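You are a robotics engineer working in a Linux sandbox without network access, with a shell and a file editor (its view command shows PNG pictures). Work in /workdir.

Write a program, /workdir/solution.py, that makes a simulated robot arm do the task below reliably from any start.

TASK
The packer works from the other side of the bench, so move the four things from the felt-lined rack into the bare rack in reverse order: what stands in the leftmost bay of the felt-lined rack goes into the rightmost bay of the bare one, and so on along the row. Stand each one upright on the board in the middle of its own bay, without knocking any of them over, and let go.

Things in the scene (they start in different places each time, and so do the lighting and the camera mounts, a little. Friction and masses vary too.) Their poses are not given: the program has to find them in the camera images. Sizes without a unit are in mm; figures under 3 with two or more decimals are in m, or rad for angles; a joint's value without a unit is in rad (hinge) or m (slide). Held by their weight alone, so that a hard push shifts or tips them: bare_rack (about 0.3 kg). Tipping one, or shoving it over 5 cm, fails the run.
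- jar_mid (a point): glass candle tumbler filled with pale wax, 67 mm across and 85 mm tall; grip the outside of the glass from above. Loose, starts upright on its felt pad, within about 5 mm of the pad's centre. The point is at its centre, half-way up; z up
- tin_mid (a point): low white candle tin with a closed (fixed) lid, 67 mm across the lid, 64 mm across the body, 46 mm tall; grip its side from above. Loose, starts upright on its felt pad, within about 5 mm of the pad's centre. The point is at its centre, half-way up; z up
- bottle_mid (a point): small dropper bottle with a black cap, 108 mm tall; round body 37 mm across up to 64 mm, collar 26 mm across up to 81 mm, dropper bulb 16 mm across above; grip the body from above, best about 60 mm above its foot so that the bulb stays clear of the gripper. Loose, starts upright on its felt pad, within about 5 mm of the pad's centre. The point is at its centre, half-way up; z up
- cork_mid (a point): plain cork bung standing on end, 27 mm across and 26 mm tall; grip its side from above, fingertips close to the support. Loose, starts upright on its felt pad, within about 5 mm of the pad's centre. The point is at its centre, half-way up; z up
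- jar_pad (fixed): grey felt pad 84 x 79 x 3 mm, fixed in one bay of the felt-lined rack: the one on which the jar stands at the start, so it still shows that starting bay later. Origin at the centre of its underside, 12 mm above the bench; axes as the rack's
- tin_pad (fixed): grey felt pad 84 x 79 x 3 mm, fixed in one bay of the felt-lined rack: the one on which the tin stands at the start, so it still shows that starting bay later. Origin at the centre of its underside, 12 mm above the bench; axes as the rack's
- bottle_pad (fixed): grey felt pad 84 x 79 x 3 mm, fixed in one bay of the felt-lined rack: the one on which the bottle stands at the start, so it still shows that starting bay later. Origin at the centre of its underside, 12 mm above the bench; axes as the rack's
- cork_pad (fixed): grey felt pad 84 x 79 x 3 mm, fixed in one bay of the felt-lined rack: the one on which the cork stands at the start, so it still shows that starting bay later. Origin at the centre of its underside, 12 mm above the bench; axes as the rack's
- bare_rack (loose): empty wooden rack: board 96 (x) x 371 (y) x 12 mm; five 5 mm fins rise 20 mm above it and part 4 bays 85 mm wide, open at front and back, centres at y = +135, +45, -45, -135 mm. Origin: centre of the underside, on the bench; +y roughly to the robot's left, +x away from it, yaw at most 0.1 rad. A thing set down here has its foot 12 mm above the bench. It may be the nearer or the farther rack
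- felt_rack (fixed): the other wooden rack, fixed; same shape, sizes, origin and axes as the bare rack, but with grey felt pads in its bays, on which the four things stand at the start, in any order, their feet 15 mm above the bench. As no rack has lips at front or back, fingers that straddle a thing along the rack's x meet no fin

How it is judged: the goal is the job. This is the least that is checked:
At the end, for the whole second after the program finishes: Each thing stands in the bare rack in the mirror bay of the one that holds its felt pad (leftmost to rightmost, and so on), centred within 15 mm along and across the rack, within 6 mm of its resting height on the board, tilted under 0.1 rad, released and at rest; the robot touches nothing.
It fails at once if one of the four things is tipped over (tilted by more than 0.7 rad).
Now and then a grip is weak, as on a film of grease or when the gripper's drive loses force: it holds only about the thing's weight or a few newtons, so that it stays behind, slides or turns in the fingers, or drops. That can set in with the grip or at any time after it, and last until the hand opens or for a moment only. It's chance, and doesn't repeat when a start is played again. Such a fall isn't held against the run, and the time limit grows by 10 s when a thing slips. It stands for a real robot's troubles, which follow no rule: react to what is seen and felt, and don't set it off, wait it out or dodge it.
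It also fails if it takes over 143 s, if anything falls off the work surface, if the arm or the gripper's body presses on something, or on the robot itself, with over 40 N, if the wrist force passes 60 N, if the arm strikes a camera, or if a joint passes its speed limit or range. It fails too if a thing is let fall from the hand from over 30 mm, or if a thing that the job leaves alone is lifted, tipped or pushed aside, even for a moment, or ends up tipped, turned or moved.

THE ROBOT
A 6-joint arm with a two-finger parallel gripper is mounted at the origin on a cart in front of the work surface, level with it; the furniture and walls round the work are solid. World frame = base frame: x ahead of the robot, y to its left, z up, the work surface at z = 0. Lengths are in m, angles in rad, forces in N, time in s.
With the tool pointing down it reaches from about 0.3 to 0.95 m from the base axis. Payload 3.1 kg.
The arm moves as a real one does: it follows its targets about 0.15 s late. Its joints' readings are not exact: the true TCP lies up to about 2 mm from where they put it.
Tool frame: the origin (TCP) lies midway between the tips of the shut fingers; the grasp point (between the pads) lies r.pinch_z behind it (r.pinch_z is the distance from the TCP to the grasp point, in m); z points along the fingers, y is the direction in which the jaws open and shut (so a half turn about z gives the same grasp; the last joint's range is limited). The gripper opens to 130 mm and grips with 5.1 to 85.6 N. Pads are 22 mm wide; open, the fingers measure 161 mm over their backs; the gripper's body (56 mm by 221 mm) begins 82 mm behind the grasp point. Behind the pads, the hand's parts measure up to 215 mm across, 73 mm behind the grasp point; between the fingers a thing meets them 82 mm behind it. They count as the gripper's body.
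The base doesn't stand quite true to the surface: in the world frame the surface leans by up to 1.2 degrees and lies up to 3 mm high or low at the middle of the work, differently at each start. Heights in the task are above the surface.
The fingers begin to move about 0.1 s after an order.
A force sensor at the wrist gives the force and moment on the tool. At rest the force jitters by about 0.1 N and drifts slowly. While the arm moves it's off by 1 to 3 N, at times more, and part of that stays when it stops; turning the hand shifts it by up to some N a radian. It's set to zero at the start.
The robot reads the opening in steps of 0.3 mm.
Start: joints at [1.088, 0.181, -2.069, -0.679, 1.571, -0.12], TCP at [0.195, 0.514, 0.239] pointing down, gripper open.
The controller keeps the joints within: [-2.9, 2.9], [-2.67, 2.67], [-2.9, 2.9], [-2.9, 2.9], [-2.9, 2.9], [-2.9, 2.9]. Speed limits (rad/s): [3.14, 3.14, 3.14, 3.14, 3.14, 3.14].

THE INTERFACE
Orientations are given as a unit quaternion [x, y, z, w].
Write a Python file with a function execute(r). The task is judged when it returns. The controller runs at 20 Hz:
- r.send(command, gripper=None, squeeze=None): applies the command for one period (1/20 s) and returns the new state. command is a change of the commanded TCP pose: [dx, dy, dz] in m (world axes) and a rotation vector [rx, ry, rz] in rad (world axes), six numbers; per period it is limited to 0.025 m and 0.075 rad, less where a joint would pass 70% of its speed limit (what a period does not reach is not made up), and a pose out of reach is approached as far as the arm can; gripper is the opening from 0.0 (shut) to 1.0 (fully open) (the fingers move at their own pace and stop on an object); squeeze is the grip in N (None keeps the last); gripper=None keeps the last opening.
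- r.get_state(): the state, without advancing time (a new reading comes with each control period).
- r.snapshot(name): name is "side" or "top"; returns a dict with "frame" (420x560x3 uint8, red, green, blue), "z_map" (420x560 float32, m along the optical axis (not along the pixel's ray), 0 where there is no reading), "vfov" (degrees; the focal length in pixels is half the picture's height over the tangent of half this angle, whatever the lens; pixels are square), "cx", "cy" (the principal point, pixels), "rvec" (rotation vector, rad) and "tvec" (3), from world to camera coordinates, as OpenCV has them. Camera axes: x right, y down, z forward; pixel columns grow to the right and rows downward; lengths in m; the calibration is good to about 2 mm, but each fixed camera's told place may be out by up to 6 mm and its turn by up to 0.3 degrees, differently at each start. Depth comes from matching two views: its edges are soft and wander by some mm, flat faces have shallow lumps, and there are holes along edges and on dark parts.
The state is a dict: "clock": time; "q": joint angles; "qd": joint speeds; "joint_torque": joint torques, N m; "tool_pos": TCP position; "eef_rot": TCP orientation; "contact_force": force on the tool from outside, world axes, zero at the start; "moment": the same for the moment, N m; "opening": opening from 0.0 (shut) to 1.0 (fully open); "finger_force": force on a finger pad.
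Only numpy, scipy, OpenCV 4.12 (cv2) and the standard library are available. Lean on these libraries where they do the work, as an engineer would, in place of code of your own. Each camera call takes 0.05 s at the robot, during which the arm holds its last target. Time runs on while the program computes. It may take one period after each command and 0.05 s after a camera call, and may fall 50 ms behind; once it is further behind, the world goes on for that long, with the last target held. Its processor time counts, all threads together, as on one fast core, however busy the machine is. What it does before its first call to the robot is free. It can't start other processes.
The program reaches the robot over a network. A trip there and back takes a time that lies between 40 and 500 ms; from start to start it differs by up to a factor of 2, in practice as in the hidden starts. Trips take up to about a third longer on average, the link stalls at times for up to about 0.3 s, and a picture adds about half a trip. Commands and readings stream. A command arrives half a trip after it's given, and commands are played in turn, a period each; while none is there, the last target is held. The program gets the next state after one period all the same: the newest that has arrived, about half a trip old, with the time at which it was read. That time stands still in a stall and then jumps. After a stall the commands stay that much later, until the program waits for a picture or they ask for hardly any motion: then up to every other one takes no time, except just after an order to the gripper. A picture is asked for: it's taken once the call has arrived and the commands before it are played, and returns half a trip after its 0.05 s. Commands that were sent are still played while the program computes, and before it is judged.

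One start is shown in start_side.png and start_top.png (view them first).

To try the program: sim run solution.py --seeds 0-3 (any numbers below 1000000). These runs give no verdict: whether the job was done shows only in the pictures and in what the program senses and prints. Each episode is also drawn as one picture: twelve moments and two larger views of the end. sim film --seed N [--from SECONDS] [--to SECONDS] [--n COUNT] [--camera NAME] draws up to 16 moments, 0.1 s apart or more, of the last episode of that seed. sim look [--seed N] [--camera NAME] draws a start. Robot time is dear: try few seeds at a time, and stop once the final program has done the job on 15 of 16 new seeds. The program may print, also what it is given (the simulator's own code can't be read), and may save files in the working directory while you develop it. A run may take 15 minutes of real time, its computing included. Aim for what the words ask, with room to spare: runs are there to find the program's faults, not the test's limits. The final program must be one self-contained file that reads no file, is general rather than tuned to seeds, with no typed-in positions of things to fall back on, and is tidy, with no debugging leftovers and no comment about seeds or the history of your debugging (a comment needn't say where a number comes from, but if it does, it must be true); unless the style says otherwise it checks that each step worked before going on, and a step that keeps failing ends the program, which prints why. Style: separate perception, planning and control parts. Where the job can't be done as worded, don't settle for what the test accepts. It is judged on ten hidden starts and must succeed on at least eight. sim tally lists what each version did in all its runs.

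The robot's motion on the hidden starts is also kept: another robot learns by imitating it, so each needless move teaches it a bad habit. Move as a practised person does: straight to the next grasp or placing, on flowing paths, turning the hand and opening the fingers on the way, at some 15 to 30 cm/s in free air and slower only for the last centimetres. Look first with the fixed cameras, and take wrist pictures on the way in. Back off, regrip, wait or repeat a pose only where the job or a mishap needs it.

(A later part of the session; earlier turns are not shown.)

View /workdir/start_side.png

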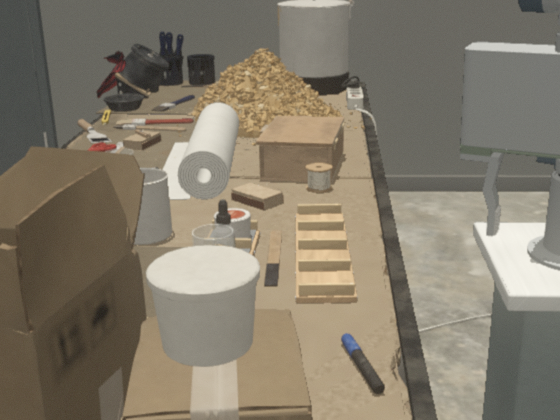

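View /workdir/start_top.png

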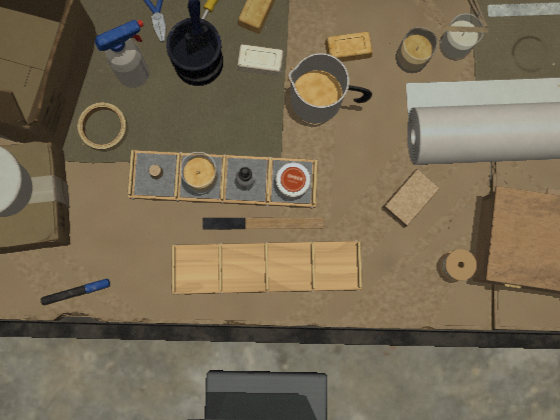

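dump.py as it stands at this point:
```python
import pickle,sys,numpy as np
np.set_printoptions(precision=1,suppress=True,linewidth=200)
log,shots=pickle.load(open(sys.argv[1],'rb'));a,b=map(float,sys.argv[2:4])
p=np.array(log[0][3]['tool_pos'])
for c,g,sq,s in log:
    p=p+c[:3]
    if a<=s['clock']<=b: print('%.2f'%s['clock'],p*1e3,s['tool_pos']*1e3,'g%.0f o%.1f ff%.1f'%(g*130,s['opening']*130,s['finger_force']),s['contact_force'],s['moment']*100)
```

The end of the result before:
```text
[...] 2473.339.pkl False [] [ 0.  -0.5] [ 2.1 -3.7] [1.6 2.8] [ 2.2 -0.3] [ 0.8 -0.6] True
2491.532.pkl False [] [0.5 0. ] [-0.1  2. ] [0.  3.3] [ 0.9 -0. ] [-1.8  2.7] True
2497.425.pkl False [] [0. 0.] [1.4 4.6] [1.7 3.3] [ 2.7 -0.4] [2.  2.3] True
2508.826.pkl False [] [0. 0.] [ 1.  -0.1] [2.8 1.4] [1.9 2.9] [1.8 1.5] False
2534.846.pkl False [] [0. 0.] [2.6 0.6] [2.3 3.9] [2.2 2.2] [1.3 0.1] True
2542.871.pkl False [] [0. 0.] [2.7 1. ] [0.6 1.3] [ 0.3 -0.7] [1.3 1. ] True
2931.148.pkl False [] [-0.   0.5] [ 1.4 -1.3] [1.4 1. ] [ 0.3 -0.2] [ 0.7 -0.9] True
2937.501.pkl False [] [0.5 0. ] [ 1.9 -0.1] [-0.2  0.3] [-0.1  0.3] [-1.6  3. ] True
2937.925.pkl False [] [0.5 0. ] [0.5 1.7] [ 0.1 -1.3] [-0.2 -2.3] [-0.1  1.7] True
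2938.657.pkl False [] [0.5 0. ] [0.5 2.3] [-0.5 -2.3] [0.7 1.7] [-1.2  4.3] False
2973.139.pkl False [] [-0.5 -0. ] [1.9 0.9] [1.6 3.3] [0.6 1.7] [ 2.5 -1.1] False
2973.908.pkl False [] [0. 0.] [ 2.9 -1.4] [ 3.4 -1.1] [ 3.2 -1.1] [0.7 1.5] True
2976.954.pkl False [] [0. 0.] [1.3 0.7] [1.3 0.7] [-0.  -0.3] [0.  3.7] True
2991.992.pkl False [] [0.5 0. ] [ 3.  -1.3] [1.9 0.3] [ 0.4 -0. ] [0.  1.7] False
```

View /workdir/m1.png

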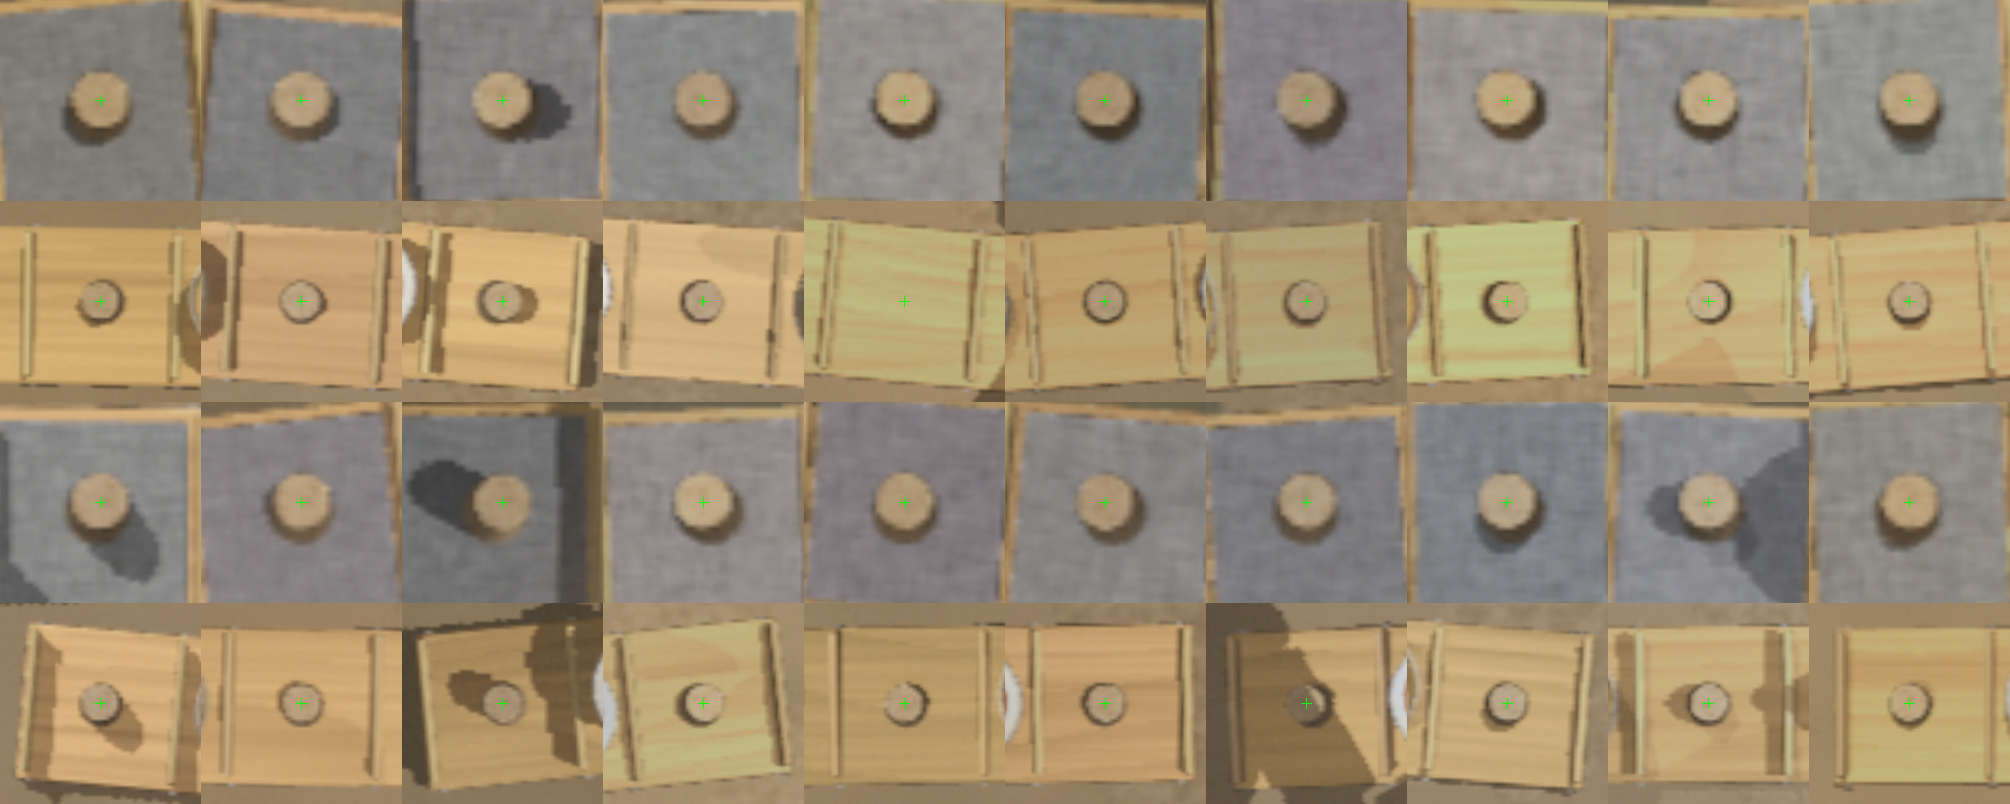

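```bash
cd /workdir; cat > inject.py <<'E'
_carry = Job.carry; _left = dict(PLAN)
def carry(self, t):
    if t.kind.name in _left:
        k, n, extra = _left.pop(t.kind.name); rec = self.arm.robot; w = self.arm.opening; i0 = len(rec.log); old = _Rec.send
        def send(s, c, gripper=None, squeeze=None):
            if k <= len(s.log) - i0 < k + n and gripper == 0: gripper = (w + extra) / STROKE
            return old(s, c, gripper, squeeze)
        _Rec.send = send
        try: return _carry(self, t)
        finally: _Rec.send = old
    return _carry(self, t)
Job.carry = carry
E
(cat solution.py harness.py; echo "PLAN={'bottle':(22,2,.002),'jar':(22,2,.002),'tin':(22,1,.002)}"; cat inject.py) > injA.py
(cat solution.py harness.py; echo "PLAN={'tin':(22,8,.004),'jar':(24,8,.004)}"; cat inject.py) > injB.py
sim run injA.py --seeds 40-41; sim run injB.py --seeds 42-44
```

```text
seed 40: ran (31.84 s, 0.39 s of it while the program computed)
  peaks (forces smoothed over 0.04 s; joint_speed as a share of its limit): {'wrist_N': 23.56, 'joint_speed': 0.37}
  printed:
      off [-7.  -8.5 -5.8]
      cork t=4.2 grip 23.2 ff 7.0 -> t=7.0 [ 0.2 -0.8  0.4] [-2.5  0.8 11.6]
      jar t=9.7 grip 66.3 ff 12.0 The jar touched early.
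    -> t=11.7 [-1.2  0.6 58.1] [ 0.   0.1 -1.9]
    Looking again: the jar is not in the hand.
      errors [('jar', [-21.2, 1.2]), ('tin', [172.2, 163.0]), ('bottle', [158.4, -197.4]), ('cork', [-2.4, 1.6])]
      tin t=16.1 grip 66.0 ff 10.0 The tin touched early.
    -> t=19.7 [-0.3  1.3  7.9] [-1.1  0.3  5.9]
      jar t=22.0 grip 66.0 ff 12.0 -> t=23.5 [2.5 0.2 3.8] [-4.  -0.3 22.7]
      bottle t=26.4 grip 36.1 ff 8.0 The bottle slipped.
    -> t=28.3 [ 14.3 -19.4 114.6] [-0.2 -0.2 -0.2]
    Looking again: the bottle is not in the hand.
      errors [('jar', [1.4, -0.6]), ('tin', [-0.2, 3.7]), ('bottle', [158.3, -197.7]), ('cork', [-2.6, 1.6])]
    Stopped: the bottle has fallen over.
    /workdir/runs/1799223130.600.pkl
seed 41: ran (31.04 s, 0.38 s of it while the program computed)
  peaks (forces smoothed over 0.04 s; joint_speed as a share of its limit): {'wrist_N': 20.98, 'joint_speed': 0.33}
  printed:
      off [-4.5 -1.  -0.2]
      cork t=4.3 grip 23.2 ff 7.0 The cork came loose.
    -> t=5.0 [156.4 283.9  30. ] [ 0.  -0.7  0. ]
    Looking again: the cork is not in the hand.
      errors [('jar', [184.8, -242.1]), ('tin', [144.8, 114.6]), ('bottle', [163.9, -66.9]), ('cork', [130.9, 293.4])]
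      cork t=8.9 grip 23.2 ff 7.0 -> t=11.3 [0.2 1.3 2.6] [-4.4  0.7 15.7]
      bottle t=14.1 grip 36.3 ff 8.0 The bottle slipped.
    -> t=17.3 [ 1.3  2.6 56.3] [-1.2 -0.2 11. ]
      tin t=19.7 grip 66.0 ff 10.0 The tin touched early.
    -> t=23.1 [ 1.8 -0.2  4.4] [-5.3  0.3 21. ]
      jar t=25.6 grip 66.3 ff 11.9 The jar slipped.
    -> t=27.7 [ 10.5 -18.5 132.6] [ 0.5 -0.3 -0. ]
    Looking again: the jar is not in the hand.
      errors [('jar', [183.7, -243.2]), ('tin', [-0.0, -0.9]), ('bottle', [-10.8, -6.2]), ('cork', [-1.6, 3.3])]
    Stopped: the jar has fallen over.
    /workdir/runs/1799223130.474.pkl
seed 40 drawn, picture: /workdir/pics/film_34_40.png
seed 41 drawn, picture: /workdir/pics/film_34_41.png
2 run
seed 42: ran (16.82 s, 0.38 s of it while the program computed)
  peaks (forces smoothed over 0.04 s; joint_speed as a share of its limit): {'wrist_N': 5.63, 'joint_speed': 0.22}
  printed:
      off [ 4.  -5.  -4.1]
      jar t=4.3 grip 66.3 ff 12.0 The jar slipped.
    -> t=7.0 [ 8.7 16.3 96.6] [ 0.1  0.5 -0.1]
    Looking again: the jar is not in the hand.
      errors [('jar', [100.2, 130.2]), ('tin', [191.0, -234.3]), ('bottle', [188.3, 126.7]), ('cork', [185.5, -54.2])]
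      tin t=11.2 grip 66.0 ff 10.0 The tin slipped.
    -> t=13.6 [-1.1 -0.6 79.8] [-0.1  0.2 -0.3]
    Looking again: the tin is not in the hand.
      errors [('jar', [100.7, 129.3]), ('tin', [191.1, -235.5]), ('bottle', [189.2, 125.5]), ('cork', [186.0, -55.5])]
    Stopped: the tin has fallen over.
    /workdir/runs/1799223166.964.pkl
seed 43: ran (16.34 s, 0.44 s of it while the program computed)
  peaks (forces smoothed over 0.04 s; joint_speed as a share of its limit): {'wrist_N': 4.87, 'joint_speed': 0.22}
  printed:
      off [-2.   1.   3.9]
      tin t=4.3 grip 65.7 ff 10.0 The tin slipped.
    -> t=6.7 [  6.5  11.2 101.3] [-0.3  0.7 -0. ]
    Looking again: the tin is not in the hand.
      errors [('jar', [179.8, -273.8]), ('tin', [90.7, 217.7]), ('bottle', [174.7, 82.3]), ('cork', [176.6, -93.1])]
      jar t=10.8 grip 66.3 ff 12.0 The jar slipped.
    -> t=13.3 [-0.9  0.  66.1] [-1.   0.7  0.3]
    Looking again: the jar is not in the hand.
      errors [('jar', [180.7, -277.0]), ('tin', [94.2, 215.6]), ('bottle', [177.6, 79.2]), ('cork', [178.5, -96.2])]
    Stopped: the jar has fallen over.
    /workdir/runs/1799223168.796.pkl
seed 44: ran (32.75 s, 0.42 s of it while the program computed)
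  peaks (forces smoothed over 0.04 s; joint_speed as a share of its limit): {'wrist_N': 50.64, 'joint_speed': 0.33}
  printed:
      off [ 3.5 -2.5  0.8]
      cork t=4.5 grip 23.5 ff 7.0 -> t=7.1 [1.7 0.4 2.4] [-4.3  2.3 15.7]
      tin t=9.6 grip 66.0 ff 10.0 The tin touched early.
    -> t=11.8 [-0.8  1.  43.7] [-0.4  0.2 -0.1]
    Looking again: the tin is not in the hand.
      errors [('jar', [174.7, 68.1]), ('tin', [19.4, -0.8]), ('bottle', [141.3, -291.6]), ('cork', [1.6, -0.1])]
      tin t=16.0 grip 66.0 ff 10.0 -> t=17.5 [-0.   0.9  0.3] [-4.4  0.7 12.3]
      jar t=20.0 grip 66.0 ff 12.0 The jar touched early.
    -> t=23.8 [ 2.6 -0.5  5. ] [-6.1  1.3 24.2]
      bottle t=26.6 grip 36.3 ff 8.0 -> t=29.5 [ 0.9 -0.5  0.5] [-3.1 -0.5 10.6]
      errors [('jar', [3.6, -0.7]), ('tin', [2.4, 0.8]), ('bottle', [3.3, -3.4]), ('cork', [1.6, -0.1])]
    Done: all four things stand in their bays.
    /workdir/runs/1799223189.914.pkl
seed 42 drawn, picture: /workdir/pics/film_37_42.png
seed 43 drawn, picture: /workdir/pics/film_37_43.png
seed 44 drawn, picture: /workdir/pics/film_37_44.png
3 run
```

```bash
cd /workdir; python3 -c "
import cv2,numpy as np
im=[cv2.imread(f'pics/film_{s}.png')[675:,:600][80:380,100:540] for s in ('34_40','34_41','37_42','37_43')]
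cv2.imwrite('m.png',cv2.resize(np.vstack([np.hstack(im[:2]),np.hstack(im[2:])]),None,fx=2,fy=2,interpolation=2))"; python3 dump.py runs/1799223189.914.pkl 10.7 11.9;echo; python3 dump.py runs/1799223189.914.pkl 21 22.4;echo; python3 dump.py runs/1799223130.474.pkl 15.2 17.6; sim tally | tail -3
```

View /workdir/m.png

```text
10.71 [453.3  47.2  73.9] [495.4  26.5  79.1] g70 o66.0 ff10.0 [-1.3 -0.6 -0.7] [ 0.2  4.7 -0.2]
10.76 [447.   50.8  71.6] [484.5  32.7  78.6] g70 o66.0 ff10.0 [-1.2  0.7 -1.6] [1.7 7.2 0.2]
10.81 [442.6  53.3  67.7] [474.5  38.5  77.8] g70 o66.0 ff10.0 [-2.4  1.3 -1.3] [2.3 6.3 2. ]
10.86 [441.5  53.9  61.1] [465.5  43.8  76.9] g70 o67.4 ff0.0 [-1.9  0.5  0.5] [ 2.2  7.1 -1. ]
10.91 [441.6  53.9  53.8] [457.8  48.7  75.8] g70 o69.2 ff0.0 [-1.7  0.7  0.8] [ 1.3 11.8 -0.2]
10.96 [441.7  53.8  47.8] [451.8  52.9  74.1] g70 o69.8 ff0.0 [-2.5  0.1  1.8] [ 1.   9.3 -0.7]
11.01 [441.8  53.7  42.4] [447.5  56.7  70.5] g70 o69.8 ff0.0 [-1.8 -0.2  1.6] [-0.3 10.8  0.5]
11.06 [441.9  53.6  37. ] [444.9  57.9  65.4] g70 o70.1 ff0.0 [-1.8  0.1  0.3] [1.3 7.5 0.5]
11.11 [442.   53.6  31.6] [443.4  58.8  59.6] g0 o70.1 ff0.0 [-2.1  0.4  0.2] [ 1.9  6.5 -0.5]
11.16 [442.1  53.5  26.2] [443.4  59.1  54.5] g0 o70.1 ff13.1 [-7.3 -0.6 22.5] [  2.8 -33.6   0. ]
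11.21 [441.7  53.8  46.2] [449.4  59.4  53.6] g0 o70.1 ff17.1 [-4.9  0.7 35.5] [  42.  -102.6   14.8]
11.25 [441.5  53.9  59.5] [454.9  59.9  52.6] g0 o68.9 ff25.2 [ 1.9  4.2 50. ] [ 103.1 -317.4   17.3]
11.31 [441.5  53.9  59.5] [458.8  60.3  52.4] g0 o58.0 ff28.0 [ 3.9  5.1 56.2] [ 123.6 -349.9   19.8]
11.36 [441.5  53.9  59.5] [457.1  60.2  53.2] g0 o45.7 ff28.6 [ 3.4  2.4 40.9] [  52.9 -308.2    4.7]
11.41 [441.5  53.9  59.5] [450.8  59.3  54.5] g0 o36.6 ff3.5 [3.2 1.3 4.8] [  8.1 -46.8  -0.8]
11.46 [441.5  53.9  59.5] [442.4  57.8  55.3] g0 o17.9 ff0.0 [-7.3  0.8 -5.2] [ 1.6 70.7 -2. ]
11.50 [441.5  53.9  59.5] [441.7  58.3  57.9] g0 o7.3 ff0.0 [-1.   0.3  1.2] [1.4 3.7 0.1]
11.57 [441.5  53.9  59.5] [440.5  57.8  59.9] g0 o1.8 ff0.0 [-1.2 -0.   0.5] [ 0.8  4.8 -0. ]
11.60 [441.5  53.9  59.5] [440.3  57.2  60.4] g0 o0.9 ff0.0 [-1.1  0.1 -0.2] [ 1.7  3.6 -0.9]
11.66 [441.5  53.9  59.5] [440.3  57.1  60.9] g0 o0.6 ff0.0 [-0.6  0.4 -0.2] [ 1.   1.9 -0.2]
11.71 [441.5  53.9  59.5] [440.4  57.1  61.1] g0 o0.6 ff0.0 [-0.5  0.3 -0.5] [-0.3 -0.  -0.9]
11.77 [441.5  53.9  59.5] [440.5  57.   61.2] g0 o0.6 ff0.0 [-0.5  0.4 -0.1] [1.2 0.9 0.1]
11.81 [441.3  54.   68.3] [440.6  57.   61.3] g0 o0.6 ff0.0 [-0.4  0.2 -0.1] [-0.9  1.1 -0.4]
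11.86 [441.3  54.   68.3] [440.7  57.   61.4] g95 o0.6 ff0.0 [-0.5  0.1 -0.2] [0.2 2.2 0.9]

21.01 [495.6 -12.8 106.3] [558.1  23.9 112.3] g0 o66.0 ff12.0 [ 0.3 -0.8 -2. ] [3.  0.  0.3]
21.05 [484.5 -18.5 104.7] [548.3  17.8 111.9] g0 o66.0 ff12.0 [ 0.6 -0.7 -2. ] [ 0.4 -2.5 -2.1]
21.09 [474.6 -23.7 103. ] [538.3  11.9 111.3] g0 o66.0 ff12.0 [-1.3 -0.6 -1.6] [ 4.   3.7 -0.1]
21.16 [466.  -28.2 101. ] [522.3   3.7 110. ] g0 o66.0 ff12.0 [-1.   1.1 -0.9] [-0.6  0.3  1.5]
21.20 [458.7 -32.   98.5] [512.3  -1.7 109.1] g0 o66.0 ff12.0 [-1.9 -0.8 -1.2] [-7.9  5.6 -0.6]
21.25 [453. -35.  95.] [500.6  -7.7 107.8] g70 o66.0 ff12.0 [-0.9 -0.5 -1.1] [-3.7  6.6  0.6]
21.30 [450.3 -36.5  89.2] [489.6 -13.4 106.3] g70 o66.0 ff12.0 [-1.7  0.6 -1.5] [-3.2  8.4  0.4]
21.34 [450.2 -36.7  81.5] [481.1 -17.8 104.9] g70 o66.0 ff12.0 [-0.9 -0.3 -1.3] [-5.2  8.5  0.9]
21.41 [450.4 -36.8  74.9] [469.3 -23.9 102.2] g70 o66.0 ff12.0 [-1.3 -0.5 -0.8] [-5.3 11.5 -0.2]
21.46 [450.5 -36.9  69.3] [462.3 -27.7 100.1] g70 o68.0 ff0.0 [-3.  -0.4  1.6] [-4.2 17.3 -0.8]
21.51 [450.6 -37.   63.8] [457.8 -30.5  97. ] g70 o69.2 ff0.0 [-2.3 -0.1  2.1] [-6.4 10.7 -1. ]
21.55 [450.7 -37.   58.3] [454.7 -32.1  92.7] g70 o70.4 ff0.0 [-3.7 -4.1 -1.2] [-42.4  30.5   0.8]
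21.60 [450.8 -37.1  52.8] [453.6 -32.5  87.3] g70 o70.1 ff0.3 [ 1.4 -0.3  1.3] [ -1.2 -24.3  -0.6]
21.65 [450.9 -37.2  47.8] [452.4 -32.6  81.2] g0 o70.1 ff0.0 [-1.7  1.3  0.1] [ 1.3  6.5 -0. ]
21.70 [450.9 -37.2  44.1] [451.5 -33.7  75.3] g0 o70.1 ff0.0 [-0.4  0.9  0.3] [ 0.9  4.7 -1. ]
21.75 [451.  -37.2  41.7] [451.3 -34.3  69.7] g0 o70.1 ff0.0 [-0.2  0.5  0.8] [-0.2  2.2 -1. ]
21.79 [451.  -37.2  40.7] [451.2 -34.5  65. ] g0 o70.1 ff0.0 [-1.6  1.1  0.9] [-1.4  2.8 -1.8]
21.85 [451.  -37.2  40.2] [451.2 -34.6  58.7] g0 o67.7 ff0.0 [-1.  -0.3 -0.1] [-0.4  1.4 -0.4]
21.89 [451.  -37.3  39.7] [452.6 -34.9  56.3] g0 o66.0 ff12.0 [-6.8  0.7 24.9] [ 13.7 121.8  -2.2]
21.96 [450.7 -37.   59.7] [454.1 -35.4  52.6] g0 o66.0 ff12.0 [-5.6  0.6 23.9] [ -0.6 113.8  -1.9]
22.00 [450.6 -37.   61.3] [454.2 -35.4  50.5] g0 o66.0 ff12.0 [-5.9  0.4 23.9] [ -1.  118.7  -2.5]
22.05 [450.6 -37.   61.3] [454.2 -35.5  48.7] g0 o66.0 ff12.1 [-6.   0.  23.7] [ -2.5 125.5  -1.9]
22.10 [450.6 -37.   61.3] [453.9 -35.4  48.2] g0 o66.0 ff12.0 [ 4.1 -0.5  9.7] [-14.6 -71.5  -0.6]
22.16 [450.6 -37.   61.3] [449.8 -34.4  50.5] g0 o66.0 ff12.0 [-2.7  1.  -4.8] [ 7.6 30.  -0.9]
22.21 [450.6 -37.   61.3] [449.6 -34.   55.6] g0 o66.0 ff11.9 [-1.   0.8 -0.7] [ 1.   1.6 -1.5]
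22.25 [450.6 -37.   61.3] [449.6 -34.1  58.6] g0 o66.0 ff11.9 [-0.8  0.  -0.6] [-0.3  0.7 -0.9]
22.30 [450.6 -37.   61.3] [449.5 -34.3  60.7] g0 o66.0 ff11.9 [-1.1  0.3 -1.2] [ 0.3  1.1 -0.4]
22.32 [450.6 -37.   61.3] [449.4 -34.4  61.2] g0 o66.0 ff11.9 [-1.1 -0.1 -1.8] [-1.3  1.7  0.9]
22.32 [450.6 -37.   61.3] [449.4 -34.4  61.2] g0 o66.0 ff11.9 [-1.1 -0.1 -1.8] [-1.3  1.7  0.9]
22.32 [450.6 -37.   61.3] [449.4 -34.4  61.2] g0 o66.0 ff11.9 [-1.1 -0.1 -1.8] [-1.3  1.7  0.9]
22.32 [450.6 -37.   61.3] [449.4 -34.4  61.2] g0 o66.0 ff11.9 [-1.1 -0.1 -1.8] [-1.3  1.7  0.9]

15.22 [488.8  83.3 107.9] [541.6  59.6 124.5] g38 o36.3 ff8.0 [-0.7 -1.2 -1.5] [-3.1  1.4  0.8]
15.28 [478.9  88.3 104.3] [530.   65.6 121.4] g38 o36.3 ff8.0 [-0.7 -1.8 -0.3] [-2.   1.9 -0.1]
15.32 [470.2  92.7 100.6] [520.2  70.6 118.7] g0 o36.3 ff8.0 [-0.9 -1.4 -2.3] [-2.   0.8  0.4]
15.36 [462.9  96.4  96.7] [510.5  75.6 115.9] g0 o36.3 ff8.0 [-1.4 -0.9 -0.9] [-2.4  2.5  0.1]
15.43 [457.3  99.2  91.9] [495.9  83.1 111.3] g0 o37.8 ff0.0 [-1.   0.6 -0.3] [-0.2  5.9  0. ]
15.47 [454.9 100.4  85.4] [485.7  88.4 107.8] g0 o36.9 ff0.0 [ 1.3 -0.4 -0.4] [-1.1  3.3 -0.1]
15.53 [454.8 100.3  77.6] [476.6  93.4 104.8] g0 o28.1 ff0.0 [-0.4 -0.6  0. ] [-0.4  8.9  0.2]
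15.57 [454.6 100.6  97.6] [469.2  98.  101.4] g0 o15.5 ff10.0 [-1.4 -1.3  3.3] [ 0.9 11.4  1. ]
15.62 [454.5 100.8 109.2] [466.  102.9  99.5] g0 o15.5 ff9.1 [-2.9  5.2 19.2] [98.6 20.5  3.1]
15.67 [454.5 100.8 109.2] [463.8 105.   95.9] g0 o15.2 ff8.7 [ 0.7  2.8 18.7] [ 80.9 -15.8   6.1]
15.72 [454.5 100.8 109.2] [459.7 105.6  94.2] g0 o15.0 ff16.0 [1.6 0.2 2.2] [  5.4 -57.2   2. ]
15.78 [454.5 100.8 109.2] [455.5 104.4  97.8] g0 o14.4 ff6.8 [-1.5 -1.2 -2.3] [-2.5 17.6 -0.8]
15.82 [454.5 100.8 109.2] [454.1 103.7 103. ] g0 o14.1 ff6.7 [-0.5 -0.5 -0.1] [-0.9  7.7  0.3]
15.88 [454.5 100.8 109.2] [453.5 104.6 106.6] g0 o13.8 ff6.6 [-0.  -0.3  0.1] [-0.6  4.7  0.6]
15.93 [454.5 100.8 109.2] [453.2 105.1 108.6] g0 o13.8 ff6.7 [-0.8 -0.7 -0.1] [-0.5  4.6 -0.5]
15.97 [454.5 100.8 109.2] [453.1 105.  109.7] g0 o13.8 ff6.7 [-0.3 -0.9 -0.7] [-2.3  3.8  0.9]
16.02 [454.5 100.8 109.2] [453.2 104.5 110.2] g0 o13.8 ff6.7 [-0.3 -0.4 -0.5] [-0.5  3.4  0.4]
16.07 [454.5 100.8 109.2] [453.5 103.1 110.6] g0 o13.8 ff6.7 [ 0.1 -1.9 -0.8] [-19.8   1.6   1.5]
16.12 [454.5 100.8 109.2] [453.6 103.2 110.8] g0 o13.8 ff6.8 [-0.5 -0.4 -0.8] [-1.6  3.4 -0.2]
16.18 [454.5 100.8 108.7] [453.8 103.1 110.9] g0 o13.8 ff6.7 [ 0.  -1.3 -0.9] [-9.5  1.3  0.6]
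16.23 [454.5 100.8 108.2] [453.9 103.1 111. ] g0 o13.8 ff6.7 [-0.1 -0.6 -0.5] [-0.8  3.8  1. ]
16.27 [454.5 100.8 107.2] [454.  103.2 111.1] g0 o13.8 ff6.7 [-0.2 -0.4 -0.7] [-3.8  3.1  0.4]
16.32 [454.5 100.8 106.2] [454.  103.3 111.1] g0 o13.8 ff6.7 [-0.4 -0.5 -0.7] [-3.1  4.   1. ]
16.37 [454.5 100.7 105.2] [454.  103.3 111.1] g0 o13.8 ff6.7 [-0.2 -0.7 -0.5] [-1.7  2.5 -0.1]
16.42 [454.5 100.7 104.2] [454.1 103.4 111.1] g0 o13.8 ff6.7 [-0.4 -0.2 -0.6] [-0.4  6.4  0.9]
16.44 [454.5 100.7 103.2] [454.3 103.4 111. ] g0 o13.8 ff6.7 [-0.1 -0.5 -0.6] [-2.6  3.7  0.4]
16.52 [454.5 100.7 102.2] [455.4 103.6 110.2] g0 o13.8 ff6.7 [-0.1 -0.3 -0.6] [-1.6  4.1  0.7]
16.57 [454.6 100.7 101.2] [455.8 103.7 109.7] g0 o13.8 ff6.7 [ 0.1 -0.5  0. ] [-1.9 -0.2 -0. ]
16.62 [454.6 100.7 100.2] [455.9 103.7 108.6] g0 o13.8 ff6.7 [-0.4 -0.4 -0.3] [-2.7  3.   0.4]
16.68 [454.6 100.7  99.2] [455.5 103.7 107.1] g0 o13.8 ff6.7 [-0.4 -0.1 -0.7] [-2.7  3.6  0. ]
16.73 [454.6 100.6  98.2] [455.3 103.7 105.9] g0 o13.8 ff6.7 [ 0.   0.  -0.7] [-2.3  3.3  1.3]
16.77 [454.6 100.6  97.2] [455.1 103.7 104.7] g0 o13.8 ff6.7 [-0.1 -0.2 -0.2] [-1.7  4.   1.3]
16.82 [454.6 100.6  96.2] [455.  103.7 103.6] g0 o13.8 ff6.7 [-0.4 -0.7 -0.5] [-2.6  4.4  0.1]
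16.88 [454.6 100.6  95.2] [454.8 103.7 102.4] g0 o13.8 ff6.7 [-0.4 -0.8 -0.8] [-2.6  3.5 -0. ]
16.92 [454.6 100.6  94.2] [454.8 103.7 101.5] g0 o13.8 ff6.7 [-0.3 -0.7 -0.7] [-2.8  3.6  0.9]
16.97 [454.7 100.6  93.2] [454.7 103.7 100.5] g0 o13.8 ff6.7 [ 0.1 -0.5 -0.9] [-2.1  3.6  0.9]
17.02 [454.7 100.5  92.2] [454.6 103.7  99.3] g0 o13.8 ff6.7 [-0.2 -0.2 -1. ] [-2.9  3.5 -0.3]
17.07 [454.7 100.5  91.2] [454.6 103.7  98.2] g0 o13.8 ff6.7 [ 0.  -0.7 -0.8] [-2.7  2.1  0.7]
17.12 [454.7 100.5  90.2] [454.6 103.7  97.2] g0 o13.8 ff6.7 [-0.6 -0.3 -0.6] [-1.8  3.1  1.2]
17.17 [454.7 100.5  89.2] [454.8 103.8  96.6] g0 o13.8 ff6.8 [-1.4 -1.   2.7] [ 1.  14.3  0.8]
17.23 [454.7 100.5  88.2] [455.5 105.1  96.1] g0 o13.5 ff7.2 [-1.2 -1.6  6.8] [-0.9 14.1  1. ]
17.27 [454.7 100.6  93. ] [456.2 105.4  95.8] g0 o13.5 ff7.7 [-1.2 -0.2 11. ] [17.  17.5  1.5]
17.32 [454.7 100.6  93. ] [457.  105.6  95.5] g67 o13.2 ff8.4 [-2.   0.1 14. ] [27.2 15.6  1.8]
17.38 [454.7 100.6  93. ] [457.7 105.8  95.3] g67 o13.2 ff9.1 [-0.7  0.3 15.8] [34.5  3.5  2.9]
17.43 [454.7 100.6  93. ] [457.5 105.7  95.4] g67 o13.2 ff8.8 [ 0.   0.4 12.2] [25.1 -1.9  1.2]
17.48 [454.7 100.6  93. ] [456.7 105.5  95.4] g67 o14.4 ff3.7 [-0.4 -0.6  6.7] [ 0.4 -8.5  0.7]
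17.52 [454.7 100.6  93. ] [456.1 105.1  95.2] g67 o23.2 ff2.6 [-0.2 -0.2  4.5] [  2.6 -11.5   0.8]
17.57 [454.7 100.6  93. ] [455.5 103.9  94.9] g67 o36.1 ff0.9 [-0.3 -0.5  1.4] [-0.3 -5.5  0.3]
version 6, injA.py: 2 runs, on seeds 40-41; peak wrist force 24 N, highest fall 77 mm, largest shift of a thing to be left alone 6 mm
version 7, injB.py: 3 runs, on seeds 42-44; peak wrist force 51 N, highest fall 110 mm, largest shift of a thing to be left alone 35 mm
The program as it stands hasn't run.
```

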